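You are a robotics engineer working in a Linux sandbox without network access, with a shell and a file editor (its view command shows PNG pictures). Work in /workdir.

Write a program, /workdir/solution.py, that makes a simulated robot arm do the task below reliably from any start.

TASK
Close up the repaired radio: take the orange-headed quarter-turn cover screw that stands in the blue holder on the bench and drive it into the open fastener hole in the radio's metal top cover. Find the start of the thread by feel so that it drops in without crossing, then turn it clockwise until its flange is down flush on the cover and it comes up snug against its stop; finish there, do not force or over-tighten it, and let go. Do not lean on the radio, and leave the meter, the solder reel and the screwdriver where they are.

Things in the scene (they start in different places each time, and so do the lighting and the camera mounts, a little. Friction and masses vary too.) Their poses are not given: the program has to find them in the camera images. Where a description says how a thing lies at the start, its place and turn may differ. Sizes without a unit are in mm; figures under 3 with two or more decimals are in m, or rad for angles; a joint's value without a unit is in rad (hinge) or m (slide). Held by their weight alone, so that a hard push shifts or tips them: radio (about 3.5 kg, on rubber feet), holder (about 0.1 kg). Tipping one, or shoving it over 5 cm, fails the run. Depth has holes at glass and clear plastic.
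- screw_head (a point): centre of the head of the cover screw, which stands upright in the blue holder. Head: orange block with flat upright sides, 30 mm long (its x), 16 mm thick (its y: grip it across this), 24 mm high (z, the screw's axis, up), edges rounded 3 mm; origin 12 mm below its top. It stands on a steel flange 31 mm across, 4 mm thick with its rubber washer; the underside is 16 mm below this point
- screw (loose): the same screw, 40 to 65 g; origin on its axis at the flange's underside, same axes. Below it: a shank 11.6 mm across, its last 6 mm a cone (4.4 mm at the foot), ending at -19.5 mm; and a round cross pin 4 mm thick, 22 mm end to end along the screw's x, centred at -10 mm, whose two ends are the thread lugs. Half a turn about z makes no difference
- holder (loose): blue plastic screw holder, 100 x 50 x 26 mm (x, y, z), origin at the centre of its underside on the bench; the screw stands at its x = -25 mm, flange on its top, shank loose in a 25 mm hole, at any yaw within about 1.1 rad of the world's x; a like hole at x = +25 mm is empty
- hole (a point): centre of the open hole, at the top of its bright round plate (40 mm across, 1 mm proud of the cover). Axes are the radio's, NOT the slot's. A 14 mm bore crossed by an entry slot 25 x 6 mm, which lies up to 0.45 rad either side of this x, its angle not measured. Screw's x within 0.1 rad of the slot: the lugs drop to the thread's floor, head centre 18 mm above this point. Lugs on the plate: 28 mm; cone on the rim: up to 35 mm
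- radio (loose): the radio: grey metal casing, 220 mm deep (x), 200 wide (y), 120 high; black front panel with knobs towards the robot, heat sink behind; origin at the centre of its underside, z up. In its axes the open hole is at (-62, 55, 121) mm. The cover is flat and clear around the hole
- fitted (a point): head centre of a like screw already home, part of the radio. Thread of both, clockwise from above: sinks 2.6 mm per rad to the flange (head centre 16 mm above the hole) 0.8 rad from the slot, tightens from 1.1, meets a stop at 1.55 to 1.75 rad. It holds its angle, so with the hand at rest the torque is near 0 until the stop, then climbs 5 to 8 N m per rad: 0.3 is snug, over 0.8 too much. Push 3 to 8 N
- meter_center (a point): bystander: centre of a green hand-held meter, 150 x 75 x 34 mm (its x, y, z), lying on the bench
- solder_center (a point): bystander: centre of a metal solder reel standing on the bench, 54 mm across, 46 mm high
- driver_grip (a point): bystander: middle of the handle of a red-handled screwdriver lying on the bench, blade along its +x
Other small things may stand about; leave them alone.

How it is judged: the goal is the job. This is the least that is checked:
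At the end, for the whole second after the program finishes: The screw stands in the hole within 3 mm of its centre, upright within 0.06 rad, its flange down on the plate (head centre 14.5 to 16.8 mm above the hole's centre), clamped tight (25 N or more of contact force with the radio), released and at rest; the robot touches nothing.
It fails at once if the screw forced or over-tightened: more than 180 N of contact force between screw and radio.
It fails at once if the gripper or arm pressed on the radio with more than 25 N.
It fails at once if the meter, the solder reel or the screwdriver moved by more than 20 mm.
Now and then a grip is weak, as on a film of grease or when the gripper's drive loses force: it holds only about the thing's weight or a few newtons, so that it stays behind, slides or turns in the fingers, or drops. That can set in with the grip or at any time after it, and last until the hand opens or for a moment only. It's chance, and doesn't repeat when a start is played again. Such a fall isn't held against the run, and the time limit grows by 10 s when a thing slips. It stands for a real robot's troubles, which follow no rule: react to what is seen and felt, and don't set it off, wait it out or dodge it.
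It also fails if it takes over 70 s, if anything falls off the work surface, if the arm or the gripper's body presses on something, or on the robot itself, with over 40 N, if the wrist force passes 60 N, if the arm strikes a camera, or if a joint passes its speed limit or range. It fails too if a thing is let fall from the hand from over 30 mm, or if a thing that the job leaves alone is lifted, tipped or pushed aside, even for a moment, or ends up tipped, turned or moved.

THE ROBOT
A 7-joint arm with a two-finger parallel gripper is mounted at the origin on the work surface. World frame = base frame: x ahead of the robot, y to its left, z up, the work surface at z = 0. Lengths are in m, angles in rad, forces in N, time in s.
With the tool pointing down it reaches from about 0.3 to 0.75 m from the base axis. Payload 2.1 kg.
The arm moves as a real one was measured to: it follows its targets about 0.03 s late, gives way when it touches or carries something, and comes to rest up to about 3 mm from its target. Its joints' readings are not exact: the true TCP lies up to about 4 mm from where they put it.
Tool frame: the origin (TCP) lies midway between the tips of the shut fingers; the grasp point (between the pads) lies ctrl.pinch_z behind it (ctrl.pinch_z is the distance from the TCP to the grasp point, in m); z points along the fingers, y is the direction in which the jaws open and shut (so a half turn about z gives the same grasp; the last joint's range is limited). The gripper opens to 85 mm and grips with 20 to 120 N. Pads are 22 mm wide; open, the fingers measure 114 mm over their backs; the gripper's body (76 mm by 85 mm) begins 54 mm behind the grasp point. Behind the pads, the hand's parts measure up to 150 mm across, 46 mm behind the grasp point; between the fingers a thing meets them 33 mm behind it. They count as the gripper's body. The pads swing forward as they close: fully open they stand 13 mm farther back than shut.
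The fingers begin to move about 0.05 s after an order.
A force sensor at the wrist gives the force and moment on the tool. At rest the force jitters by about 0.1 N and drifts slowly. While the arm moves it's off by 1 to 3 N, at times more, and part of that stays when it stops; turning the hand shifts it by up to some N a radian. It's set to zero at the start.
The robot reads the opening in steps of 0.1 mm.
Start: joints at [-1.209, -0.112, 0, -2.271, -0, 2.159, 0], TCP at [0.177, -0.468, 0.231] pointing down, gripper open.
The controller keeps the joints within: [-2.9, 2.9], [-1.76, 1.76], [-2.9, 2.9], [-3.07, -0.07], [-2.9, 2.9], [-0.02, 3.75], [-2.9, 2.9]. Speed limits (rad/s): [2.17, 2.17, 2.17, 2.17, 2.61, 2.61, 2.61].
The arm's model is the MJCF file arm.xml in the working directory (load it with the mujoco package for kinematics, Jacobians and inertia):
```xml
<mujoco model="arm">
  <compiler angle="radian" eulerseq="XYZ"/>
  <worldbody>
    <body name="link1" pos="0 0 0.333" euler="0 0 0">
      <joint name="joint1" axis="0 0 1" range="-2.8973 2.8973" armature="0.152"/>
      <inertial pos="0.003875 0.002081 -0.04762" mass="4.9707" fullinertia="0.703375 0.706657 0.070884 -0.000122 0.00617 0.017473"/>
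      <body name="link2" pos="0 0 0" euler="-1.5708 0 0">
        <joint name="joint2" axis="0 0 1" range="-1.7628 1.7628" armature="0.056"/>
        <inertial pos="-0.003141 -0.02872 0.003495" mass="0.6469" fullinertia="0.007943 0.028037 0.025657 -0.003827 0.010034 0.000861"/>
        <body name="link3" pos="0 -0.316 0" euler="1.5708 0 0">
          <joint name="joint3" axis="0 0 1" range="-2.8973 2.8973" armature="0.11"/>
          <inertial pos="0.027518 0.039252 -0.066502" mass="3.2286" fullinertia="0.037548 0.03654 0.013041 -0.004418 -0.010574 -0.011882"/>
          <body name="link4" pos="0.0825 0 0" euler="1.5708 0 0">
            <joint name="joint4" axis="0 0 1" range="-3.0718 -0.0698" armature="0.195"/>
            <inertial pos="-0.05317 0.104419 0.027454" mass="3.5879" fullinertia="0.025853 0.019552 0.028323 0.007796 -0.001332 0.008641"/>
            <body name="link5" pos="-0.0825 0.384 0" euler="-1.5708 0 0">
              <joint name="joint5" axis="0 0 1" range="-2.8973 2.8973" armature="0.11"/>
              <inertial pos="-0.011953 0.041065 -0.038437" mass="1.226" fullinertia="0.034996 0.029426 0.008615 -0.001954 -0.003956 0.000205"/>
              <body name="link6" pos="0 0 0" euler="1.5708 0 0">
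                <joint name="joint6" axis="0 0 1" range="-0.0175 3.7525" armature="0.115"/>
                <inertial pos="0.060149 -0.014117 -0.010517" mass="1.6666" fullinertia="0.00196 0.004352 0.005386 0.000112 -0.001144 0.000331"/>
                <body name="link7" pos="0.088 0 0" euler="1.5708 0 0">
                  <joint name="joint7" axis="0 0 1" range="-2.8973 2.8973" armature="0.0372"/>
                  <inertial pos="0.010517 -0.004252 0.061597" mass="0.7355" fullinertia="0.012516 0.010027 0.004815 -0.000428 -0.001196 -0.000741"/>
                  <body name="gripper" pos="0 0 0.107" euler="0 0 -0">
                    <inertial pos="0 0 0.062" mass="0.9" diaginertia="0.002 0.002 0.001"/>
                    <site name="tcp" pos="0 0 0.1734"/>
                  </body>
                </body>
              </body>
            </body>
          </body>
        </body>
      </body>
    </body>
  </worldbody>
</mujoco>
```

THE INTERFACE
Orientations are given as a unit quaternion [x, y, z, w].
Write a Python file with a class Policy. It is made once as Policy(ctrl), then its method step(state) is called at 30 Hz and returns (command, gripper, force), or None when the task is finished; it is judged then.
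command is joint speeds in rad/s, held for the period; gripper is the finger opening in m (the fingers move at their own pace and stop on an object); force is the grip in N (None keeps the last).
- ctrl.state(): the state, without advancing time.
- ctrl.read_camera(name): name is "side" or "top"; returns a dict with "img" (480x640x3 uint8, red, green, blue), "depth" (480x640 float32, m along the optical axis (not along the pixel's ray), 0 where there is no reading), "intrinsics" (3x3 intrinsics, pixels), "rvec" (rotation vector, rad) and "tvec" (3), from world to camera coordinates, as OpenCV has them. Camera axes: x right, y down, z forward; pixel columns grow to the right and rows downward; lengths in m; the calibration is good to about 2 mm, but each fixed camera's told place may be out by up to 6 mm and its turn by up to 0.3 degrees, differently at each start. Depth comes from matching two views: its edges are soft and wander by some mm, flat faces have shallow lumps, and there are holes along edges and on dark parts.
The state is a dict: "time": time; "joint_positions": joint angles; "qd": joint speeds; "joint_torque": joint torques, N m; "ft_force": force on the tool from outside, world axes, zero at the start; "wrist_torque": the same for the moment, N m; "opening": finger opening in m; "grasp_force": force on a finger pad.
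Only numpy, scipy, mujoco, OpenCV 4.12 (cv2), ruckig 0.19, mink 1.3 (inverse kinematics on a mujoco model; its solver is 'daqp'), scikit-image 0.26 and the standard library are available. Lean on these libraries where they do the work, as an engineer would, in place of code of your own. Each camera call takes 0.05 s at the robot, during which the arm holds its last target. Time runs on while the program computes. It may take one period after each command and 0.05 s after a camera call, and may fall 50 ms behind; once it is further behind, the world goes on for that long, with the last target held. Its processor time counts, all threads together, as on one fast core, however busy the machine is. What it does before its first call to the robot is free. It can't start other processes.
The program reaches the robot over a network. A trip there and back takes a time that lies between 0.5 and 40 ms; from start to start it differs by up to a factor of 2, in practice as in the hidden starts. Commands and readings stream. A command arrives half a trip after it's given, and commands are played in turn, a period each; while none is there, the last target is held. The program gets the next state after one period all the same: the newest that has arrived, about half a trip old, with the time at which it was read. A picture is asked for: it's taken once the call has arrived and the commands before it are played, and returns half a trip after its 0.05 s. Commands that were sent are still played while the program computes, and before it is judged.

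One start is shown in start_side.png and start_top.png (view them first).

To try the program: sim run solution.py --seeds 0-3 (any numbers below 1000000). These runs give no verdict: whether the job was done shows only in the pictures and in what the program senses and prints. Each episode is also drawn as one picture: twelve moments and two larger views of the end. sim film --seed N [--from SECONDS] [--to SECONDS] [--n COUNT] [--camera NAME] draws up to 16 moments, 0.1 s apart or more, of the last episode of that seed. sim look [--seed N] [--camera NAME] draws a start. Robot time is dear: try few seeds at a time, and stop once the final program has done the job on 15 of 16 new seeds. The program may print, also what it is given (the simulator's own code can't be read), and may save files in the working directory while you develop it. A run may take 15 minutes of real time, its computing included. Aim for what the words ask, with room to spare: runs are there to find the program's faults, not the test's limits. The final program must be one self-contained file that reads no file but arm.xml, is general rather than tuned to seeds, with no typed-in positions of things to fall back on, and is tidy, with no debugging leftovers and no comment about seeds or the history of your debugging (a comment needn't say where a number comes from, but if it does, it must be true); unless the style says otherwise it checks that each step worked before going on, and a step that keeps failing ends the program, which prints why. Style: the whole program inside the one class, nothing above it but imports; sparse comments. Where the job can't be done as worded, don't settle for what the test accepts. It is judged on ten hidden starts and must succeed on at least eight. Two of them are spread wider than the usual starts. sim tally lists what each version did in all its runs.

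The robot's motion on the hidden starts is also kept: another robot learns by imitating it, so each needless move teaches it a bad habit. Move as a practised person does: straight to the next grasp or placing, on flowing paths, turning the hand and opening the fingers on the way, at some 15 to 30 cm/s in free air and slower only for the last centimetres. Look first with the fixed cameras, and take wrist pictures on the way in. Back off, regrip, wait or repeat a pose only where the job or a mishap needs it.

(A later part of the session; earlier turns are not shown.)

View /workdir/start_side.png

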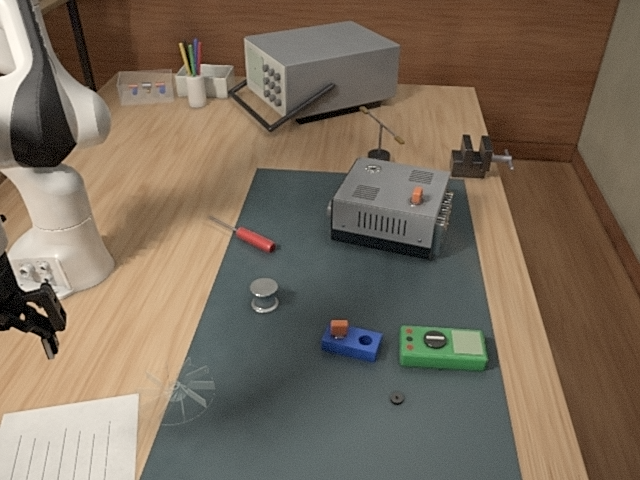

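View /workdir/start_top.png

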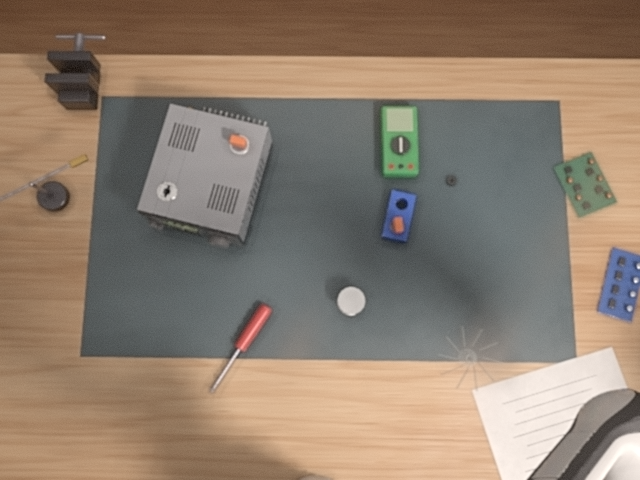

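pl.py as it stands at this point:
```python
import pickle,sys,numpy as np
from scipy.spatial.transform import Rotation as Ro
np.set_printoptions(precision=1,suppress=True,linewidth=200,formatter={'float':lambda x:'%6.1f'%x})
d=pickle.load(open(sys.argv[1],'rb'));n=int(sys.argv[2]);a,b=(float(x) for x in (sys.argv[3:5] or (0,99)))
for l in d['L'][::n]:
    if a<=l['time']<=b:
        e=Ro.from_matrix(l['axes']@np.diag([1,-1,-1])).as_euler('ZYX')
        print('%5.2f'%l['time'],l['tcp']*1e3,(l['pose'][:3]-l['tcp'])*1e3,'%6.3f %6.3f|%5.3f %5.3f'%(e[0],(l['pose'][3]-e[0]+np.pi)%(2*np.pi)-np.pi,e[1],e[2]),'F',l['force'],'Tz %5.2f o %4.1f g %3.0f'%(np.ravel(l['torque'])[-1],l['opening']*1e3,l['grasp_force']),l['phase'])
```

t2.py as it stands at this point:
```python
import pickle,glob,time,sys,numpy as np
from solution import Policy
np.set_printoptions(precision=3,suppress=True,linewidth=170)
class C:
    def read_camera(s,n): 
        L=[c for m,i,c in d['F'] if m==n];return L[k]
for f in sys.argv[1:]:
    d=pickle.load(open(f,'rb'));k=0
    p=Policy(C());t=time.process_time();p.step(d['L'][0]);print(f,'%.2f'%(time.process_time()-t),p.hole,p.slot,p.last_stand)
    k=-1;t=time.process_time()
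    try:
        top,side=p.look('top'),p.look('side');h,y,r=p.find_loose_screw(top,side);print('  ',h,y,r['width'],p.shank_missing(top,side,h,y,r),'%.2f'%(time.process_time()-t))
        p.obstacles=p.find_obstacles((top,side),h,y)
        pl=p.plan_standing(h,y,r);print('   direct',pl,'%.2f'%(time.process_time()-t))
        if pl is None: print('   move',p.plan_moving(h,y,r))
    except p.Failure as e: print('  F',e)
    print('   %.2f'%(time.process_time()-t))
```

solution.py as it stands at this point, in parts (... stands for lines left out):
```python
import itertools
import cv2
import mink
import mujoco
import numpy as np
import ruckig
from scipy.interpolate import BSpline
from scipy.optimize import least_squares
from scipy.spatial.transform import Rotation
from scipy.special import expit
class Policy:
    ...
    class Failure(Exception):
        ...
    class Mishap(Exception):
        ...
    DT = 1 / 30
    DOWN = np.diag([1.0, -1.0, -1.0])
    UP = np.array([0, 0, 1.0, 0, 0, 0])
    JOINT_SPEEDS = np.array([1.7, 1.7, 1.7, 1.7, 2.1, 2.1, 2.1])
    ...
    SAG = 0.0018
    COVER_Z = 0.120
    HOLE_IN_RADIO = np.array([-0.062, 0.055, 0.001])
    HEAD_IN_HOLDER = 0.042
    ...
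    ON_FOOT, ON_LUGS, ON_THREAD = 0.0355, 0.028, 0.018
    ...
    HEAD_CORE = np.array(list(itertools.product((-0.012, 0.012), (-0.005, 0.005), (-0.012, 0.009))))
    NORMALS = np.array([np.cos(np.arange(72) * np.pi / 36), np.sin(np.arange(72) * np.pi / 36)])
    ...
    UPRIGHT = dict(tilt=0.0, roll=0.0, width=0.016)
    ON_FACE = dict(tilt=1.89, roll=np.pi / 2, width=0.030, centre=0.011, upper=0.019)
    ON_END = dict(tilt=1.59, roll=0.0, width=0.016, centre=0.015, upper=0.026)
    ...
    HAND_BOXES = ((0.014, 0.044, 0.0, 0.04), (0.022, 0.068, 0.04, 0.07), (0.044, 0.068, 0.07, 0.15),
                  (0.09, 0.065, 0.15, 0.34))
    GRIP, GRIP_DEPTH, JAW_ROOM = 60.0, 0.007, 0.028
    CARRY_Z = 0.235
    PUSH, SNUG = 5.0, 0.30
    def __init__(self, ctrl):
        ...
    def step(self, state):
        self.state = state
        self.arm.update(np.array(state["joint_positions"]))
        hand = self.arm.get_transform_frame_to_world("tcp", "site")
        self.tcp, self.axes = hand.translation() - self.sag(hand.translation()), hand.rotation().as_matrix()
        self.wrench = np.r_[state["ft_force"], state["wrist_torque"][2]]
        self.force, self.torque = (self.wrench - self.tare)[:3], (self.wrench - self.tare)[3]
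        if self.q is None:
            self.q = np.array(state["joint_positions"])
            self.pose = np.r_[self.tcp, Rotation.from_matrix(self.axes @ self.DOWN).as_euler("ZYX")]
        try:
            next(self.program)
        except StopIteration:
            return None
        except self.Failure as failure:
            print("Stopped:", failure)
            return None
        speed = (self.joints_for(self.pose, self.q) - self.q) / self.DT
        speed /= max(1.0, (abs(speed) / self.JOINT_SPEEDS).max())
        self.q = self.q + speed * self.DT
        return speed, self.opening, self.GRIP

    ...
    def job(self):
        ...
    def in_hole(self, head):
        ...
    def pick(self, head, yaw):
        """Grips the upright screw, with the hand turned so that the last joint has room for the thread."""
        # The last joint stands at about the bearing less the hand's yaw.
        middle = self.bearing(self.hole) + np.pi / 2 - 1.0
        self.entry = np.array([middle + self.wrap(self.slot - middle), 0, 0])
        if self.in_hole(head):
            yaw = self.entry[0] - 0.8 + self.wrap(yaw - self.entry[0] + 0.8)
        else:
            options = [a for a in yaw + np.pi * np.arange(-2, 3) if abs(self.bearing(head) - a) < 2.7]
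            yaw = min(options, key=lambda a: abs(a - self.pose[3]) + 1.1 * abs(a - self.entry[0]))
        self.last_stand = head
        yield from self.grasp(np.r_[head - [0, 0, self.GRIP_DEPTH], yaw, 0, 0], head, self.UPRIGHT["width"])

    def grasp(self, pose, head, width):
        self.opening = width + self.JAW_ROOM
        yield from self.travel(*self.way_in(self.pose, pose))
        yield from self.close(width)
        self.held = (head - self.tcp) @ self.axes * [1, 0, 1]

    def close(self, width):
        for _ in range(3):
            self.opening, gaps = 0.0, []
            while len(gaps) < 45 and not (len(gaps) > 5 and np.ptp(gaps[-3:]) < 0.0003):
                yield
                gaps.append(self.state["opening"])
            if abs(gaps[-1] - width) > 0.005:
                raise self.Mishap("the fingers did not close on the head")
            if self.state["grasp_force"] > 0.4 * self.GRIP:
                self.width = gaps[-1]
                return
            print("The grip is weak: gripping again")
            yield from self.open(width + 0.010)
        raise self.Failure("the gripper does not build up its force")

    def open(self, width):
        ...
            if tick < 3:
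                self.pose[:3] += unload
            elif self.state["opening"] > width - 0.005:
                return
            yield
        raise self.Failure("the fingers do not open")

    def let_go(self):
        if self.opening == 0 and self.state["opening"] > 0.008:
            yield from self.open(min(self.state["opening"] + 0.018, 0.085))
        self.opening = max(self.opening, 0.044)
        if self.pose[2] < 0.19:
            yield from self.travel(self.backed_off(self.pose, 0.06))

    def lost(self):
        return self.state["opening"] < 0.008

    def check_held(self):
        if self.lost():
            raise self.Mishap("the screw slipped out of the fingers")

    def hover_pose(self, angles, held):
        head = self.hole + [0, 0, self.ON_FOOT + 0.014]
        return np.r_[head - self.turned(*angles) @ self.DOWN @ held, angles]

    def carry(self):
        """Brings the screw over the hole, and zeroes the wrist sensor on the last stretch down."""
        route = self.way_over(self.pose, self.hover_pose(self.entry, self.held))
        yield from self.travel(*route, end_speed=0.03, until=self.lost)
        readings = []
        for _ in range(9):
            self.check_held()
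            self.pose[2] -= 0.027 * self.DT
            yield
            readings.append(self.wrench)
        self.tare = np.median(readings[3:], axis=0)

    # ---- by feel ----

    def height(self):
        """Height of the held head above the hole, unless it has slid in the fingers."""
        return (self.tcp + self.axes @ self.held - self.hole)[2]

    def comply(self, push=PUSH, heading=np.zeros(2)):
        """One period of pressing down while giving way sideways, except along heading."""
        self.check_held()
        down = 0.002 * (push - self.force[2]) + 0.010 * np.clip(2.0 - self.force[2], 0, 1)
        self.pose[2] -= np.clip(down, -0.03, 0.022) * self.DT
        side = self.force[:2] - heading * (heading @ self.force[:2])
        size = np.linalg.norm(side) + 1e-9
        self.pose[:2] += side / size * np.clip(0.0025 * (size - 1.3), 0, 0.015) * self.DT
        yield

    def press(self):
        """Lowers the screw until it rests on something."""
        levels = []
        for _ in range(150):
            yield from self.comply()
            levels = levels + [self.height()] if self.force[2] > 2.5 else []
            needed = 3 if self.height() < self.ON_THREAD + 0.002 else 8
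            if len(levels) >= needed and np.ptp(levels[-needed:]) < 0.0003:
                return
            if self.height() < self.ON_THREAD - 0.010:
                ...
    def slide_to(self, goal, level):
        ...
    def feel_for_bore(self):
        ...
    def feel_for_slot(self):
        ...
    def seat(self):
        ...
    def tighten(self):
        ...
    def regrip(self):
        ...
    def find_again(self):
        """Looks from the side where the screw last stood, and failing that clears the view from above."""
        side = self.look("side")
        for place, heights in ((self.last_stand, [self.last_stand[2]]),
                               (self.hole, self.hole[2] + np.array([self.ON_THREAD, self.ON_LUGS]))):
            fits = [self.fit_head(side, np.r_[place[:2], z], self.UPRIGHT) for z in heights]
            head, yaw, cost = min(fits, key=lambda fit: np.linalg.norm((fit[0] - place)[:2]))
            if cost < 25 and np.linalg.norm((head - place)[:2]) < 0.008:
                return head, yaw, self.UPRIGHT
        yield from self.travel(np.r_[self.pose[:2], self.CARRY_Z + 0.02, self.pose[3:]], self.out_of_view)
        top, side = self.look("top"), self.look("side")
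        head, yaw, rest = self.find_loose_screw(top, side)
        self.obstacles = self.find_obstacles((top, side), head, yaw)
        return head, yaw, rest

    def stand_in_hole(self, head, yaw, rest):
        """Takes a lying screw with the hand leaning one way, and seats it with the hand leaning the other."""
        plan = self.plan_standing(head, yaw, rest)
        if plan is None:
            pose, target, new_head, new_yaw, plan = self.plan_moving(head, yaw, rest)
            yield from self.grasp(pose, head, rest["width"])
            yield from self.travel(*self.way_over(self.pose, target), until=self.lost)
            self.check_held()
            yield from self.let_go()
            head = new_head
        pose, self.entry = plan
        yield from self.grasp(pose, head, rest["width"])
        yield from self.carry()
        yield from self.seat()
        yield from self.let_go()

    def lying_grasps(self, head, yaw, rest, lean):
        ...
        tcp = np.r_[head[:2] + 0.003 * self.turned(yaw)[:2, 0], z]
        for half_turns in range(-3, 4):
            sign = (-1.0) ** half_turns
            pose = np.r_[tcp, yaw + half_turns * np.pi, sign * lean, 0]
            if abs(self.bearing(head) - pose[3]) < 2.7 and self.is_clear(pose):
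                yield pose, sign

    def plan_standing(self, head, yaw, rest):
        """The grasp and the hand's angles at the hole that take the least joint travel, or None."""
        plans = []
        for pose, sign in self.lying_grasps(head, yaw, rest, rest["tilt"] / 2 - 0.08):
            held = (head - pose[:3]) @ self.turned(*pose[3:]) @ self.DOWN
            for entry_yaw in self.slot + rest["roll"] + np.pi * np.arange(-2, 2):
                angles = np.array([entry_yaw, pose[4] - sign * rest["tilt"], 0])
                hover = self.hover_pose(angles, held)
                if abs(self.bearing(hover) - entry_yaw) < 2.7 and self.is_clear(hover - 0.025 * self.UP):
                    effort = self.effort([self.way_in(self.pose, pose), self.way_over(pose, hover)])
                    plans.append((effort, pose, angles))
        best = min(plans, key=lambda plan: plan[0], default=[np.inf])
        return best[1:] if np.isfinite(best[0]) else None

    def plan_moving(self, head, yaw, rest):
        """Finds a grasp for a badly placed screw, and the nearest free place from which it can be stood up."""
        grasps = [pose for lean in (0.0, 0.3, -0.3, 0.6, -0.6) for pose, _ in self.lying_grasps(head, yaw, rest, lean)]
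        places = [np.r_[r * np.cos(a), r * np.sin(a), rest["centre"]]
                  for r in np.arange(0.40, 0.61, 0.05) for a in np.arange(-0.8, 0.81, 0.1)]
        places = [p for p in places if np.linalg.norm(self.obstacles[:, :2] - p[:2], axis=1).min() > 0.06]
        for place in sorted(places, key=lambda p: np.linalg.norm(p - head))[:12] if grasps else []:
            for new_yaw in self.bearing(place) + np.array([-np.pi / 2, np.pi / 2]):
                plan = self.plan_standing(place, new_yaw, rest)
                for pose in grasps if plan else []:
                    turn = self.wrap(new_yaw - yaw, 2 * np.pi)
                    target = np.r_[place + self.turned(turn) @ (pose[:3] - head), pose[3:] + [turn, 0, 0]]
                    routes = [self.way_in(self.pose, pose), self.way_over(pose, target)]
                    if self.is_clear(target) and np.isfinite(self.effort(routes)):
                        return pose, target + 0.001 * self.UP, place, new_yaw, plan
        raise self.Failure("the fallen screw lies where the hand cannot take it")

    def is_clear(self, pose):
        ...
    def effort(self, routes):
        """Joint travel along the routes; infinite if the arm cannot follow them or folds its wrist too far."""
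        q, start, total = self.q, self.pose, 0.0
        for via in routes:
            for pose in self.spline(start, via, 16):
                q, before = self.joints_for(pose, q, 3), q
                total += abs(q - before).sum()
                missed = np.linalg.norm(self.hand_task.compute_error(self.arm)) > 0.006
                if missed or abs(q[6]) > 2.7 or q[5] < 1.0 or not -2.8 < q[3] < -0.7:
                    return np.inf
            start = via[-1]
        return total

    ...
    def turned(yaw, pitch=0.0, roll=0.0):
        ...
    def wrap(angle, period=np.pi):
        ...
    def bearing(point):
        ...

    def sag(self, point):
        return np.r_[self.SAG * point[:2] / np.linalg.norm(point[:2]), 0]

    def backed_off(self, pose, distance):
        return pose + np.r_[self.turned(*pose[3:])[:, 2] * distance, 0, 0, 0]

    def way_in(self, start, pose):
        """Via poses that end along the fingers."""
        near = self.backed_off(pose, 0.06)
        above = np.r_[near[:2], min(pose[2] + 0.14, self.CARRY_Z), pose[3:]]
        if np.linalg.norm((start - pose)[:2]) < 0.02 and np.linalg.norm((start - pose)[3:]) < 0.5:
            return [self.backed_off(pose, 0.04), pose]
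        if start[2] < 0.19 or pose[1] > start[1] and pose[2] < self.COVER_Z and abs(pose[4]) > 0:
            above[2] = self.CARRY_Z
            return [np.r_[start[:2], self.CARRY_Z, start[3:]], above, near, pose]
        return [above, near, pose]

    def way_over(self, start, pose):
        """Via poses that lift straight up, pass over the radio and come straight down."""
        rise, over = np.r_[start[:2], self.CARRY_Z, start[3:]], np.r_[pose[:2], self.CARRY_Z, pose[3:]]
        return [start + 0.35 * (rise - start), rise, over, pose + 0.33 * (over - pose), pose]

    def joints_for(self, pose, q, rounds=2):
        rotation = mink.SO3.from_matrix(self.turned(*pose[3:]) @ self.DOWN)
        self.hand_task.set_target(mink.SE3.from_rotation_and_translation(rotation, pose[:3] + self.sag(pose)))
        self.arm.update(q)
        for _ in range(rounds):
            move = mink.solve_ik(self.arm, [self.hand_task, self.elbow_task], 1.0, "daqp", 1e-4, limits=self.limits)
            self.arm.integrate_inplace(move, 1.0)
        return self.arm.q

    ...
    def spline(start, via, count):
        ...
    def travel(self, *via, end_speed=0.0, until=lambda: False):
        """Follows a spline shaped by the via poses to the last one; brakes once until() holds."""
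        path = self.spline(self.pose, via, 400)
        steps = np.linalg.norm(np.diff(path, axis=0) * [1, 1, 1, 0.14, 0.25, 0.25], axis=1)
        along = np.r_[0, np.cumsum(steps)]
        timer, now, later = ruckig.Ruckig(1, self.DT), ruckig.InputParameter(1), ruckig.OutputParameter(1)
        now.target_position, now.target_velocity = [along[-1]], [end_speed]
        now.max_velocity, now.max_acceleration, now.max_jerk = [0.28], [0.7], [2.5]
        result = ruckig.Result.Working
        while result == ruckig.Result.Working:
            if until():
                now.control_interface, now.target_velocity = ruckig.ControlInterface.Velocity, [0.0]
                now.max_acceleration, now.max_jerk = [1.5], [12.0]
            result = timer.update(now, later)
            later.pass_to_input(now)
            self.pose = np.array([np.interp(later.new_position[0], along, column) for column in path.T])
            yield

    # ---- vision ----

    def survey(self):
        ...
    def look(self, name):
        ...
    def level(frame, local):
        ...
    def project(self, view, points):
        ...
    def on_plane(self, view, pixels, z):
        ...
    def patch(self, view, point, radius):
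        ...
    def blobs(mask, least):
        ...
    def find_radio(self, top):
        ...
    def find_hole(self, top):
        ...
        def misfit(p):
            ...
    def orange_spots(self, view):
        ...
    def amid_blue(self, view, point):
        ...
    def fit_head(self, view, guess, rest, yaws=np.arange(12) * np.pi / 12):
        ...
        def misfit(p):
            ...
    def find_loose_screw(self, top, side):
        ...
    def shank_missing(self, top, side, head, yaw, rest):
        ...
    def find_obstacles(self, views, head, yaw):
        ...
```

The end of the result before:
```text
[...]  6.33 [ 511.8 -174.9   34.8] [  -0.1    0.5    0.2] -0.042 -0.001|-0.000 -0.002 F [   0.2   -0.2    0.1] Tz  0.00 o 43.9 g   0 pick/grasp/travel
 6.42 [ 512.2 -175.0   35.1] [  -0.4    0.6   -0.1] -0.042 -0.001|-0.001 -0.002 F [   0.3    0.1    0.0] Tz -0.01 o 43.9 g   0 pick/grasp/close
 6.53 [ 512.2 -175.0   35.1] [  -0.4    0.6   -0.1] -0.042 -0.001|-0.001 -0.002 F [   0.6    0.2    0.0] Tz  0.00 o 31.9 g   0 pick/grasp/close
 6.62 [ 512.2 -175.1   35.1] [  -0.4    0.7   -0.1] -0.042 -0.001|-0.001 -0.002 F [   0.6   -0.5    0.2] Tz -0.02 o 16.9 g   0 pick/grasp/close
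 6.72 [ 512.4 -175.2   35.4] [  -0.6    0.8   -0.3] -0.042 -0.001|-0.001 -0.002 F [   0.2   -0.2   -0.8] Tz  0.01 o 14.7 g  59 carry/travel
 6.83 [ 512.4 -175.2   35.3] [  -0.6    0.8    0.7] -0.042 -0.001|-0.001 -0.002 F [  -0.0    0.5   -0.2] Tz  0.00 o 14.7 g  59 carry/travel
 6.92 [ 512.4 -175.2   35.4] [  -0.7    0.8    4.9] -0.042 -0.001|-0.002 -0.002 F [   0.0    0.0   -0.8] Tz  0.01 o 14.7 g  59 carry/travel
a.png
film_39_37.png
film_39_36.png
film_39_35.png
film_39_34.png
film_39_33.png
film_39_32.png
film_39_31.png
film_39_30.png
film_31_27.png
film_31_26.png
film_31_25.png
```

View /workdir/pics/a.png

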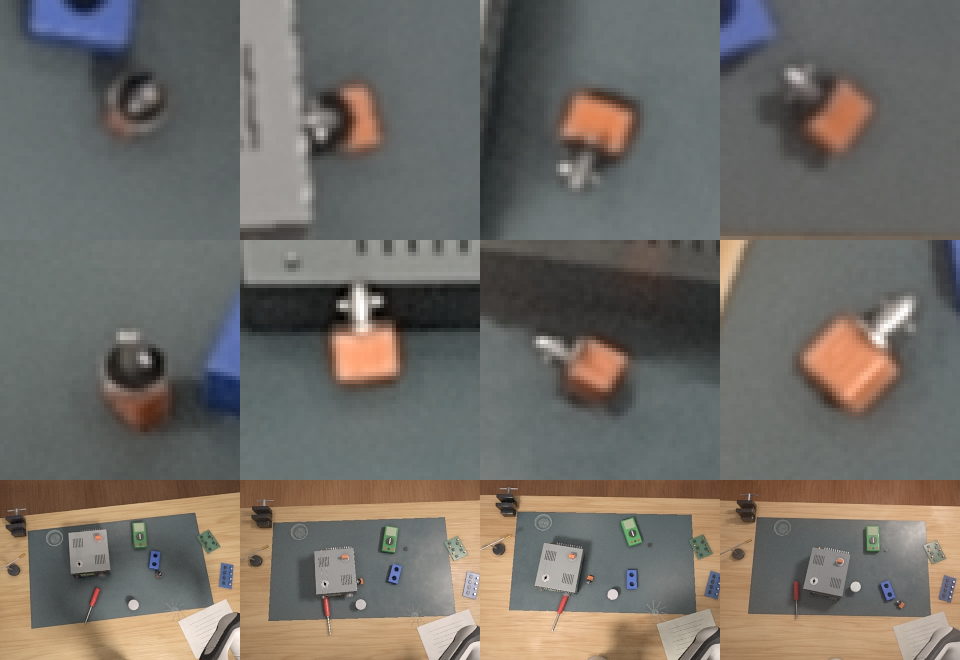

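```bash
cd /workdir; python pl.py log/22228_24669.pkl 1 0 99 | awk '{p=$NF} p!=q{print} {q=p}' | cut -c1-175 | head -40; python pl.py log/22216_23304.pkl 1 19.6 20.2 | cut -c1-150
python - <<'E'
s=open('/workdir/solution.py').read()
def R(a,b):
    global s
    assert s.count(a)==1,a
    s=s.replace(a,b)
R("""        speed /= max(1.0, (abs(speed) / self.JOINT_SPEEDS).max())
""","""        self.overspeed = (abs(speed) / self.JOINT_SPEEDS).max()
        speed /= max(1.0, self.overspeed)
""")
R("""column) for column in path.T])
            yield
""","""column) for column in path.T])
            yield
            for _ in range(10):
                if self.overspeed > 1.0:  # the joints catch up, so that the hand keeps to the path
                    yield
""")
R("""        yield from self.close(width)
        self.held""","""        if self.in_hole(head):
            yield from self.zero_wrist(0.0)
        yield from self.close(width)
        self.held""")
R("""            if self.state["grasp_force"] > 0.4 * self.GRIP:""","""            if not self.weak():""")
a=s.index("    def let_go(");b=s.index("    def check_held")
s=s[:a]+'''    def let_go(self):
        holding = not self.lost()
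        if holding:
            yield from self.open(min(self.state["opening"] + 0.018, 0.085))
        self.opening = max(self.opening, self.UPRIGHT["width"] + self.JAW_ROOM)
        if holding or self.pose[2] < 0.10 or self.in_hole(self.pose):
            yield from self.travel(self.backed_off(self.pose, 0.06))

    def lost(self):
        return self.state["opening"] < 0.008

    def weak(self):
        return self.state["grasp_force"] < 0.4 * self.GRIP

'''+s[b:]
a=s.index("    def carry(");b=s.index("    # ---- by feel")
s=s[:a]+'''    def carry(self):
        """Brings the screw over the hole, or back to its place if the grip fails early on the way."""
        start, at_rest = self.pose.copy(), self.wrench

        def failing():
            return self.weak() and np.linalg.norm((self.pose - start)[:2]) < 0.05 or self.lost()

        route = self.way_over(start, self.hover_pose(self.entry, self.held))
        arrived = yield from self.travel(*route, end_speed=0.03, until=failing)
        self.check_held()
        if not arrived:
            self.tare = at_rest
            yield from self.put_back(start)
            raise self.Mishap("the grip went weak")
        yield from self.zero_wrist(0.027)

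    def put_back(self, start):
        near = start + 0.022 * self.UP
        if self.pose[2] > near[2]:
            yield from self.travel(np.r_[start[:2], self.pose[2], start[3:]], near, until=self.lost)
        while self.pose[2] > start[2] and self.force[2] < 4.0 and not self.lost():
            self.pose[2] -= 0.03 * self.DT
            yield

    def zero_wrist(self, sinking):
        readings = []
        for _ in range(9):
            self.pose[2] -= sinking * self.DT
            yield
            readings.append(self.wrench)
        self.tare = np.median(readings[3:], axis=0)

'''+s[b:]
a=s.index("    def way_in(");b=s.index("    def joints_for")
s=s[:a]+'''    def overhead(self, pose, z=CARRY_Z):
        """The pose raised to z and pointing straight down, where the hand can turn freely."""
        return np.r_[pose[:2], z, pose[3], 0, 0]

    def way_in(self, start, pose):
        """Via poses that end along the fingers."""
        near = self.backed_off(pose, 0.06)
        if np.linalg.norm((start - pose)[:2]) < 0.06 and np.linalg.norm((start - pose)[3:]) < 0.5:
            return [np.r_[pose[:2], start[2], pose[3:]], self.backed_off(pose, 0.03), pose]
        if start[2] < 0.2 or pose[4] != 0:
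            return [self.overhead(start), self.overhead(near), near, pose]
        return [self.overhead(pose, min(pose[2] + 0.14, self.CARRY_Z)), near, pose]

    def way_over(self, start, pose):
        """Via poses that lift straight up, pass over the radio and come straight down."""
        lifted, lowered = (p + 0.35 * (self.CARRY_Z - p[2]) * self.UP for p in (start, pose))
        return [lifted, self.overhead(start), self.overhead(pose), lowered, pose]

'''+s[b:]
R('''brakes once until() holds."""''','''brakes and returns False once until() holds."""''')
R("""                if self.overspeed > 1.0:  # the joints catch up, so that the hand keeps to the path
                    yield
""","""                if self.overspeed > 1.0:  # the joints catch up, so that the hand keeps to the path
                    yield
        return now.control_interface == ruckig.ControlInterface.Position
""")
R("q[5] < 1.0 or","not 1.0 < q[5] < 3.0 or")
R("np.r_[self.pose[:2], self.CARRY_Z + 0.02, self.pose[3:]], self.out_of_view","self.overhead(self.pose), self.overhead(self.pose), self.out_of_view")
open('/workdir/solution.py','w').write(s)
E
OMP_NUM_THREADS=1 python t2.py log/219* log/22216_23304.pkl log/22228*
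```

```text
 0.00 [ 176.1 -465.3  230.6] [   0.0    0.0   -0.0] -1.209  0.000|0.001 -0.000 F [   0.0    0.0    0.0] Tz -0.01 o 85.3 g   0 pick/grasp/travel
 2.38 [ 406.2 -289.8   35.3] [  -0.4    0.1   -0.3]  0.028  0.001|-0.001 -0.001 F [   0.9    0.1   -0.3] Tz -0.01 o 43.9 g   0 pick/grasp/close
 2.74 [ 406.3 -290.4   35.5] [  -0.4    0.7   -0.5]  0.028  0.002|-0.001 -0.002 F [   0.1    0.1    0.8] Tz  0.00 o 14.7 g  60 carry/travel
 4.04 [ 419.6 -194.5  213.0] [  -1.6   -3.8   -1.3] -0.007 -0.001|-0.002 -0.003 F [   0.6    2.1   -0.2] Tz  0.02 o  0.0 g   0 find_again/travel
 6.26 [ 175.4 -465.6  230.6] [   0.7    0.3    0.0] -1.208 -0.001|-0.000 -0.002 F [  -0.0    0.3   -0.2] Tz -0.00 o 43.9 g   0 stand_in_hole/grasp/travel
 8.59 [ 382.1 -347.4    5.1] [  -0.4   -0.4   -0.1] -2.083  0.000|0.003 0.000 F [   0.1    0.2   -0.3] Tz  0.01 o 58.0 g   0 stand_in_hole/grasp/close
 8.96 [ 382.4 -348.1    5.6] [  -0.7    0.3   -0.6] -2.083  0.001|0.002 0.002 F [   0.1    0.2    0.3] Tz  0.01 o 28.5 g  58 stand_in_hole/travel
12.16 [ 346.3 -361.6    5.9] [  -0.1    0.5    0.0]  0.769  0.001|0.003 -0.002 F [   0.1    0.4   -0.5] Tz -0.01 o 28.5 g  58 stand_in_hole/let_go/open
12.36 [ 346.8 -362.4    6.4] [  -0.4    0.8   -0.5]  0.769  0.001|0.003 -0.004 F [   0.4   -0.2    0.2] Tz  0.00 o 45.3 g   0 stand_in_hole/let_go/travel
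13.29 [ 347.2 -363.2   66.5] [  -0.9    1.7   -0.5]  0.769  0.002|0.003 -0.004 F [   0.0    0.0   -0.0] Tz  0.00 o 46.5 g   0 stand_in_hole/grasp/travel
16.46 [ 346.8 -361.5   13.5] [  -0.6    0.7   -0.2] -2.374  0.003|0.862 -0.003 F [   0.7    0.3   -0.2] Tz -0.00 o 58.0 g   0 stand_in_hole/grasp/close
16.89 [ 346.6 -361.4   13.8] [  -0.2    0.4   -0.3] -2.374  0.003|0.863 -0.003 F [   0.4    1.2    1.2] Tz  0.13 o 24.6 g  58 let_go/open
17.09 [ 346.5 -361.7   13.8] [   0.0    0.3   -0.1] -2.374  0.003|0.863 -0.002 F [   0.4    0.5    0.0] Tz  0.01 o 41.2 g   0 let_go/travel
18.02 [ 314.2 -394.4   52.2] [  -0.4    1.2    0.5] -2.371  0.001|0.864 0.003 F [  -0.1    0.2   -0.7] Tz  0.02 o 43.9 g   0 find_again/travel
20.27 [ 176.6 -465.9  230.3] [  -0.5    0.6    0.3] -1.211  0.002|0.002 0.001 F [  -0.1    0.1   -0.2] Tz  0.00 o 43.9 g   0 stand_in_hole/grasp/travel
22.56 [ 348.3 -354.9    5.0] [  -0.5   -0.3   -0.0] -2.322  0.000|0.003 0.000 F [   0.4    0.0   -0.2] Tz  0.00 o 58.0 g   0 stand_in_hole/grasp/close
22.93 [ 348.7 -355.4    5.5] [  -0.8    0.2   -0.5] -2.323  0.000|0.003 0.001 F [   0.4    0.1    0.1] Tz -0.00 o 28.3 g  61 stand_in_hole/travel
26.23 [ 350.7 -357.3    6.0] [  -0.1    0.5    0.0]  0.769  0.001|0.003 -0.002 F [   0.2    0.4   -0.5] Tz -0.00 o 28.3 g  61 stand_in_hole/let_go/open
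26.43 [ 351.3 -358.1    6.4] [  -0.5    0.8   -0.5]  0.769  0.001|0.003 -0.004 F [   0.5    0.7    0.2] Tz -0.00 o 45.1 g   0 stand_in_hole/let_go/travel
27.36 [ 351.7 -358.9   66.5] [  -1.0    1.5   -0.5]  0.769  0.002|0.003 -0.004 F [   0.1   -0.4   -0.0] Tz -0.01 o 46.3 g   0 stand_in_hole/grasp/travel
29.76 [ 351.7 -357.0   13.3] [  -1.2    0.4    0.1]  0.767  0.004|0.862 -0.004 F [  -0.1    0.1   -0.2] Tz -0.01 o 58.0 g   0 stand_in_hole/grasp/close
30.12 [ 351.6 -357.2   13.4] [  -1.1    0.6   -0.1]  0.767  0.004|0.862 -0.004 F [  -0.3   -0.2    0.4] Tz -0.01 o 27.4 g  59 stand_in_hole/carry/travel
33.76 [ 459.5  113.4  173.9] [  -0.3    1.4   -1.8]  1.436 -0.001|-1.022 -0.001 F [   0.0    0.3   -0.6] Tz -0.01 o 27.3 g  59 stand_in_hole/carry
34.06 [ 459.0  113.6  166.0] [   0.3    1.1   -1.8]  1.434 -0.000|-1.022 0.000 F [  -0.3    0.3   -0.3] Tz -0.01 o 27.3 g  59 stand_in_hole/seat/press/comply
35.42 [ 461.9  113.7  144.5] [  -1.3    1.1   -2.7]  1.437  0.012|-1.024 -0.006 F [   0.0   -0.9    3.6] Tz -0.00 o 27.3 g  60 stand_in_hole/seat/feel_for_slot/comply
35.49 [ 461.8  113.9  144.5] [  -1.2    1.0   -3.0]  1.445 -0.026|-1.024 -0.010 F [   0.0   -1.2    3.0] Tz -0.24 o 27.3 g  60 stand_in_hole/seat/press/comply
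35.76 [ 463.2  113.6  144.6] [  -1.6    0.8   -2.0]  1.425 -0.005|-1.029 -0.010 F [   1.1   -1.1    4.2] Tz -0.14 o 27.3 g  60 stand_in_hole/let_go/open
35.96 [ 464.1  112.9  144.8] [  -0.9    0.7   -0.2]  1.425 -0.005|-1.025 -0.009 F [   0.5   -0.1   -0.2] Tz -0.03 o 44.1 g   0 stand_in_hole/let_go/travel
36.89 [ 456.9   61.6  175.2] [  -1.4    1.3    0.5]  1.425 -0.005|-1.024 -0.009 F [   0.4   -0.2   -0.3] Tz -0.01 o 45.3 g   0 pick/grasp/travel
39.09 [ 460.6  119.5  135.3] [  -0.8   -1.4   -3.3] -0.136 -0.000|-0.005 0.002 F [  -0.6    0.9    1.6] Tz -0.00 o 43.9 g   0 pick/grasp/close
39.46 [ 460.3  118.0  131.6] [  -0.6    0.1   -0.2] -0.139  0.002|0.000 0.001 F [   0.7   -0.4    0.1] Tz -0.01 o 14.7 g  60 seat/press/comply
39.73 [ 460.3  118.0  131.2] [  -0.6    0.1   -2.7] -0.139 -0.003|-0.000 0.001 F [  -0.3   -0.6    4.4] Tz -0.01 o 14.7 g  60 tighten/comply
42.16 [ 462.9  118.6  127.0] [  -1.3   -0.0   -2.2] -1.863 -0.002|0.005 0.005 F [   1.1   -0.1    5.4] Tz  0.32 o 15.6 g  26 let_go/open
42.36 [ 463.0  118.6  127.0] [  -0.1   -0.0   -0.1] -1.866  0.001|0.004 0.002 F [   0.0    0.6   -0.1] Tz -0.00 o 32.4 g   0 let_go/travel
43.29 [ 463.9  119.0  187.1] [  -1.0   -0.4   -0.2] -1.866  0.000|0.004 0.001 F [   0.0   -0.1   -0.1] Tz  0.01 o 43.9 g   0 
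19.62 [ 519.3  268.0  167.0] [   7.8   -7.7  -31.3] -0.257 -0.101|-0.007 0.079 F [   1.4   -0.7    2.2] Tz  0.01 o 43.9 g   0 pick/grasp/travel
19.65 [ 521.6  263.3  155.4] [   5.6   -2.9  -21.3] -0.312 -0.046|0.004 0.047 F [  -0.3   -2.8    1.5] Tz -0.05 o 43.9 g   0 pick/grasp/travel
19.68 [ 524.1  258.6  142.9] [   3.1    1.8   -9.7] -0.355 -0.003|0.009 0.016 F [   1.3   -3.0   -2.9] Tz -0.14 o 43.9 g   0 pick/grasp/travel
19.72 [ 526.9  255.9  131.1] [   0.3    4.5    1.4] -0.368  0.010|0.009 -0.006 F [   2.5   -4.2   -8.0] Tz -0.10 o 43.9 g   0 pick/grasp/travel
19.75 [ 529.3  256.3  122.4] [  -2.1    4.0    9.7] -0.364  0.005|0.008 -0.014 F [   2.1   -2.4   -9.5] Tz  0.01 o 43.9 g   0 pick/grasp/travel
19.78 [ 530.7  258.2  120.8] [  -3.6    2.1   11.3] -0.358 -0.001|0.005 -0.013 F [  -0.2   -3.5   -5.1] Tz  0.14 o 43.9 g   1 pick/grasp/travel
19.82 [ 531.1  260.2  124.5] [  -4.0    0.1    7.5] -0.359 -0.000|0.001 -0.008 F [  -0.4   -1.3   -2.8] Tz  0.07 o 43.9 g   0 pick/grasp/travel
19.85 [ 530.8  262.4  129.3] [  -3.7   -2.0    2.7] -0.360  0.001|-0.003 -0.001 F [  -2.2   -0.2   -2.7] Tz -0.00 o 43.9 g   0 pick/grasp/travel
19.88 [ 529.7  263.6  133.6] [  -2.6   -3.2   -1.6] -0.360  0.001|-0.005 0.003 F [  -0.2   -0.4   -0.6] Tz  0.03 o 43.9 g   0 pick/grasp/close
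19.92 [ 528.2  263.5  136.3] [  -1.1   -3.2   -4.3] -0.360  0.001|-0.005 0.004 F [  -1.2    0.1    1.8] Tz  0.02 o 43.9 g   0 pick/grasp/close
19.95 [ 526.9  262.6  137.3] [   0.2   -2.2   -5.3] -0.360  0.001|-0.004 0.002 F [  -1.2   -0.1    1.1] Tz  0.02 o 43.9 g   0 pick/grasp/close
19.98 [ 526.3  261.3  136.7] [   0.8   -0.9   -4.7] -0.360  0.002|-0.003 0.000 F [   0.4   -0.3   -0.5] Tz  0.01 o 41.5 g   0 pick/grasp/close
20.02 [ 526.1  259.9  135.1] [   1.0    0.4   -3.1] -0.361  0.002|-0.001 -0.002 F [  -0.3   -1.3   -0.8] Tz -0.01 o 36.9 g   0 pick/grasp/close
20.05 [ 526.3  258.9  133.3] [   0.8    1.5   -1.3] -0.361  0.002|0.000 -0.003 F [  -0.8   -2.0   -2.3] Tz  0.00 o 31.9 g   0 pick/grasp/close
20.08 [ 526.8  258.3  131.7] [   0.3    2.0    0.3] -0.361  0.003|0.000 -0.003 F [   0.2   -1.7   -2.8] Tz  0.01 o 27.0 g   0 pick/grasp/close
20.12 [ 527.3  258.2  130.6] [  -0.2    2.1    1.4] -0.361  0.003|-0.000 -0.003 F [   0.8   -1.5   -2.9] Tz  0.01 o 21.9 g   0 pick/grasp/close
20.15 [ 527.6  258.5  130.1] [  -0.5    1.9    1.9] -0.361  0.002|-0.001 -0.002 F [  -0.1   -1.6   -1.1] Tz  0.01 o 16.9 g   1 pick/grasp/close
20.18 [ 527.6  258.5  130.3] [  -0.5    1.8    1.7] -0.361  0.002|-0.001 -0.002 F [  -1.0   -3.1   -1.5] Tz  0.00 o 14.8 g  59 pick/grasp/close
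log/21947_16097.pkl 0.09 [0.448 0.269 0.121] -0.1781232231908526 [ 0.439 -0.184  0.042]
   [0.466 0.055 0.011] 2.729172433787384 0.03 0.0 0.11
   direct None 0.11
  F the fallen screw lies where the hand cannot take it
   0.14
log/21947_16098.pkl 0.09 [0.532 0.126 0.121] 0.1550808154301042 [ 0.492 -0.259  0.042]
   [ 0.351 -0.236  0.011] 2.7448506437295865 0.03 0.1769295884131905 0.10
   direct None 0.11
   move (array([ 0.348, -0.235,  0.005, -0.397, -0.   ,  0.   ]), array([ 0.393, -0.218,  0.006,  1.071,  0.   ,  0.   ]), array([ 0.395, -0.216,  0.011]), np.float64(-2.0707963267948966), (array([ 0.393, -0.218,  0.013, -2.071,  0.865,  0.   ]), array([-1.416, -1.025,  0.   ])))
   0.19
log/21947_16099.pkl 0.08 [0.503 0.21  0.121] 0.07728440853262486 [ 0.494 -0.128  0.042]
   [0.518 0.036 0.011] -2.7504870314197856 0.03 0.03031417587990526 0.10
   direct None 0.10
  F the fallen screw lies where the hand cannot take it
   0.13
log/21947_16101.pkl 0.08 [0.57  0.264 0.121] -0.6403099719680589 [ 0.538 -0.137  0.042]
  F the screw is not seen standing or lying on its side
   0.03
log/21959_16808.pkl 0.08 [0.571 0.078 0.121] -0.3361204421032844 [ 0.579 -0.292  0.042]
   [ 0.608 -0.097  0.015] 3.125523135735266 0.016 0.821051612531722 0.10
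   direct None 0.10
  F the fallen screw lies where the hand cannot take it
   0.14
log/21960_16900.pkl 0.09 [0.571 0.234 0.121] -0.4185847294446008 [ 0.511 -0.124  0.042]
   [0.531 0.016 0.011] -2.3950537369710316 0.03 0.14296827956837754 0.11
   direct None 0.12
   move (array([ 0.529,  0.014,  0.008, -2.395,  0.3  ,  0.   ]), array([ 0.5  , -0.003,  0.009, -1.571,  0.3  ,  0.   ]), array([ 0.5  , -0.   ,  0.011]), np.float64(-1.5707963267948968), (array([ 0.5  , -0.003,  0.013, -1.571,  0.865,  0.   ]), array([ 1.152, -1.025,  0.   ])))
   0.20
log/21960_16903.pkl 0.08 [0.53  0.08  0.121] 0.5168971842505288 [ 0.55  -0.285  0.042]
   [ 0.554 -0.151  0.011] -1.5563420806370125 0.03 0.2802483352074172 0.09
   direct (array([ 0.554, -0.154,  0.013, -1.556,  0.865,  0.   ]), array([-1.054, -1.025,  0.   ])) 0.14
   0.14
log/21961_16906.pkl 0.08 [0.498 0.26  0.121] 0.21779181362604905 [ 0.503 -0.105  0.042]
   [ 0.468 -0.045  0.011] 2.448620921039999 0.03 0.03284596086673708 0.11
   direct None 0.11
   move (array([ 0.465, -0.043,  0.005, -0.693, -0.   ,  0.   ]), array([ 0.55 , -0.003,  0.006,  1.571,  0.   ,  0.   ]), array([ 0.55 , -0.   ,  0.011]), np.float64(-1.5707963267948968), (array([ 0.55 , -0.003,  0.013, -1.571,  0.865,  0.   ]), array([-1.353, -1.025,  0.   ])))
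   0.20
log/22216_23304.pkl 0.08 [0.527 0.26  0.121] -0.35869179735172363 [ 0.538 -0.213  0.042]
   [ 0.535 -0.077  0.011] -1.5861050033168036 0.03 0.12345472285193915 0.10
   direct (array([ 0.535, -0.08 ,  0.013, -1.586,  0.865,  0.   ]), array([ 1.212, -1.025,  0.   ])) 0.14
   0.14
log/22228_24669.pkl 0.07 [0.46  0.118 0.121] -0.1365424490988263 [ 0.406 -0.29   0.042]
   [ 0.35  -0.353  0.011] -2.322188323226877 0.03 0.1636860280292467 0.10
   direct None 0.10
   move (array([ 0.348, -0.355,  0.005, -2.322,  0.   ,  0.   ]), array([ 0.351, -0.357,  0.006,  0.771,  0.   ,  0.   ]), array([ 0.348, -0.359,  0.011]), np.float64(0.7707963267948965), (array([ 0.351, -0.357,  0.013,  0.771,  0.865,  0.   ]), array([ 1.434, -1.025,  0.   ])))
   0.19
```

```bash
cd /workdir; python - <<'E'
s=open('/workdir/solution.py').read()
def R(a,b):
    global s
    assert s.count(a)==1,a
    s=s.replace(a,b)
R("""0.018, 0.085))
        self.opening = max(self.opening, self.UPRIGHT["width"] + self.JAW_ROOM)
""","""0.018, 0.085))
            self.opening = max(self.opening, self.UPRIGHT["width"] + self.JAW_ROOM)
""")
R("def plan_standing(self, head, yaw, rest):","def plan_standing(self, head, yaw, rest, hand_yaw=None):")
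R("""            held = (head - pose[:3])""","""            if hand_yaw is not None and abs(pose[3] - hand_yaw) > 1:
                continue
            held = (head - pose[:3])""")
a=s.index("            for new_yaw in self.bearing(place)");b=s.index("        raise self.Failure(\"the fallen")
s=s[:a]+'''            turns = self.wrap(self.bearing(place) + np.array([-np.pi / 2, np.pi / 2]) - yaw, 2 * np.pi)
            for turn, pose in itertools.product(sorted(turns, key=abs), grasps):
                target = np.r_[place + self.turned(turn) @ (pose[:3] - head), pose[3:] + [turn, 0, 0]]
                plan = self.is_clear(target) and self.plan_standing(place, yaw + turn, rest, target[3])
                if plan and np.isfinite(self.effort([self.way_in(self.pose, pose), self.way_over(pose, target)])):
                    return pose, target + 0.001 * self.UP, place, plan
'''+s[b:]
R("pose, target, new_head, new_yaw, plan =","pose, target, place, plan =")
R("head = new_head","head = place")
open('/workdir/solution.py','w').write(s)
E
OMP_NUM_THREADS=1 python t2.py log/21947_16098.pkl log/21960_16900.pkl log/2196*6.pkl log/22228*
cat > p_inj2.py <<'E'

_Q=Policy
class Policy(_Q):
    t0=None;done=False
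    def survey(s):
        r=super().survey();g=np.random.default_rng(os.getpid());a=g.uniform(0,6.28)
        s.hole=s.hole+OFF*np.array([np.cos(a),np.sin(a),0]);e=SL*g.choice([-1,1]);s.slot+=e;print('err',a,e);return r
    def step(s,st):
        r=super().step(st)
        if r is None: return r
        ph=s.L[-1]['phase']
        if s.t0 is None and PH in ph: s.t0=st['time']+DL
        if s.t0 is not None and st['time']>s.t0 and not s.done:
            if r[1]>0: s.done=True
            else: r=(r[0],OP,r[2])
        return r
E
mk(){ (cat solution.py p_dev.py p_inj2.py; echo "$2") > $1.py; }
mk i1 "PH='carry';DL=.45;OP=.0157;OFF=0;SL=0"; mk i2 "PH='tighten';DL=1.;OP=.020;OFF=0;SL=0"; mk i3 "PH='none';DL=0;OP=0;OFF=.010;SL=.35"; mk i4 "PH='seat';DL=0.;OP=.0157;OFF=.007;SL=.3"
sim run i1.py --seeds 40-41|grep -v drawn; sim run i2.py --seeds 42|grep -v drawn; sim run i3.py --seeds 43-46|grep -v drawn; sim run i4.py --seeds 47-48|grep -v drawn
cat > ph.sh <<'E'
python pl.py $1 1 0 99 | awk '{p=$NF} p!=q{print} {q=p}' | cut -c1-185
E
```

```text
log/21947_16098.pkl 0.10 [0.532 0.126 0.121] 0.1550808154301042 [ 0.492 -0.259  0.042]
   [ 0.351 -0.236  0.011] 2.7448506437295865 0.03 0.1769295884131905 0.10
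   direct None 0.11
   move (array([ 0.348, -0.235,  0.005, -0.397, -0.   ,  0.   ]), array([ 0.384, -0.32 ,  0.006, -2.271,  0.   ,  0.   ]), array([ 0.382, -0.322,  0.011]), (array([ 0.384, -0.32 ,  0.013, -2.271, -0.865,  0.   ]), array([-1.416,  1.025,  0.   ])))
   0.38
log/21960_16900.pkl 0.09 [0.571 0.234 0.121] -0.4185847294446008 [ 0.511 -0.124  0.042]
   [0.531 0.016 0.011] -2.3950537369710316 0.03 0.14296827956837754 0.11
   direct None 0.12
   move (array([ 0.529,  0.014,  0.008, -2.395,  0.3  ,  0.   ]), array([ 0.5  , -0.003,  0.009, -1.571,  0.3  ,  0.   ]), array([ 0.5  , -0.   ,  0.011]), (array([ 0.5  , -0.003,  0.013, -1.571,  0.865,  0.   ]), array([ 1.152, -1.025,  0.   ])))
   0.19
log/21961_16906.pkl 0.08 [0.498 0.26  0.121] 0.21779181362604905 [ 0.503 -0.105  0.042]
   [ 0.468 -0.045  0.011] 2.448620921039999 0.03 0.03284596086673708 0.10
   direct None 0.10
   move (array([ 0.465, -0.043,  0.005, -0.693, -0.   ,  0.   ]), array([ 0.55 , -0.003,  0.006,  1.571,  0.   ,  0.   ]), array([ 0.55 , -0.   ,  0.011]), (array([ 0.55 , -0.003,  0.013,  1.571, -0.865,  0.   ]), array([1.789, 1.025, 0.   ])))
   0.18
log/22228_24669.pkl 0.07 [0.46  0.118 0.121] -0.1365424490988263 [ 0.406 -0.29   0.042]
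   [ 0.35  -0.353  0.011] -2.322188323226877 0.03 0.1636860280292467 0.09
   direct None 0.10
   move (array([ 0.348, -0.355,  0.005, -2.322,  0.   ,  0.   ]), array([ 0.351, -0.357,  0.006,  0.771,  0.   ,  0.   ]), array([ 0.348, -0.359,  0.011]), (array([ 0.351, -0.357,  0.013,  0.771,  0.865,  0.   ]), array([ 1.434, -1.025,  0.   ])))
   0.18
seed 40: ran (17.48 s)
  peaks (forces smoothed over 0.04 s; joint_speed as a share of its limit): {'wrist_N': 5.24, 'joint_speed': 0.46}
  printed:
    log/22384_31258.pkl
    err 4.803783868334828 0
    Mishap: the grip went weak
    Snug at 0.31 N m after 1.70 rad
seed 41: ran (17.62 s)
  peaks (forces smoothed over 0.04 s; joint_speed as a share of its limit): {'wrist_N': 6.16, 'joint_speed': 0.47}
  printed:
    log/22384_31259.pkl
    err 2.1722139924153017 0
    Mishap: the grip went weak
    Snug at 0.35 N m after 1.74 rad
2 run
seed 42: ran (15.06 s)
  peaks (forces smoothed over 0.04 s; joint_speed as a share of its limit): {'wrist_N': 6.93, 'joint_speed': 0.46}
  printed:
    log/22408_531.pkl
    err 5.2454801845674375 0
    The head turned in the fingers: gripping again
    The head turned in the fingers: gripping again
    Snug at 0.35 N m after 1.72 rad
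1 run
seed 43: ran (14.36 s)
  peaks (forces smoothed over 0.04 s; joint_speed as a share of its limit): {'wrist_N': 8.58, 'joint_speed': 0.46}
  printed:
    log/22436_1345.pkl
    err 5.241306634569552 0.35
    Snug at 0.30 N m after 1.91 rad
seed 44: ran (15.65 s)
  peaks (forces smoothed over 0.04 s; joint_speed as a share of its limit): {'wrist_N': 8.52, 'joint_speed': 0.46}
  printed:
    log/22436_1347.pkl
    err 0.5323766693194889 -0.35
    Snug at 0.32 N m after 1.60 rad
seed 45: ran (14.77 s)
  peaks (forces smoothed over 0.04 s; joint_speed as a share of its limit): {'wrist_N': 8.87, 'joint_speed': 0.46}
  printed:
    log/22436_1348.pkl
    err 5.365381565849333 -0.35
    Snug at 0.29 N m after 1.56 rad
seed 46: ran (18.76 s)
  peaks (forces smoothed over 0.04 s; joint_speed as a share of its limit): {'wrist_N': 7.82, 'joint_speed': 0.47}
  printed:
    log/22436_1350.pkl
    err 3.169709112563564 0.35
    Snug at 0.32 N m after 1.83 rad
4 run
seed 47: ran (15.57 s)
  peaks (forces smoothed over 0.04 s; joint_speed as a share of its limit): {'wrist_N': 6.65, 'joint_speed': 0.46}
  printed:
    log/22461_4517.pkl
    err 4.856322408865872 0.3
    Snug at 0.32 N m after 1.92 rad
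seed 48: ran (19.44 s)
  peaks (forces smoothed over 0.04 s; joint_speed as a share of its limit): {'wrist_N': 6.88, 'joint_speed': 0.47}
  printed:
    log/22461_4518.pkl
    err 3.1135720837299514 0.3
    Mishap: the grip went weak
    Snug at 0.32 N m after 1.88 rad
2 run
```

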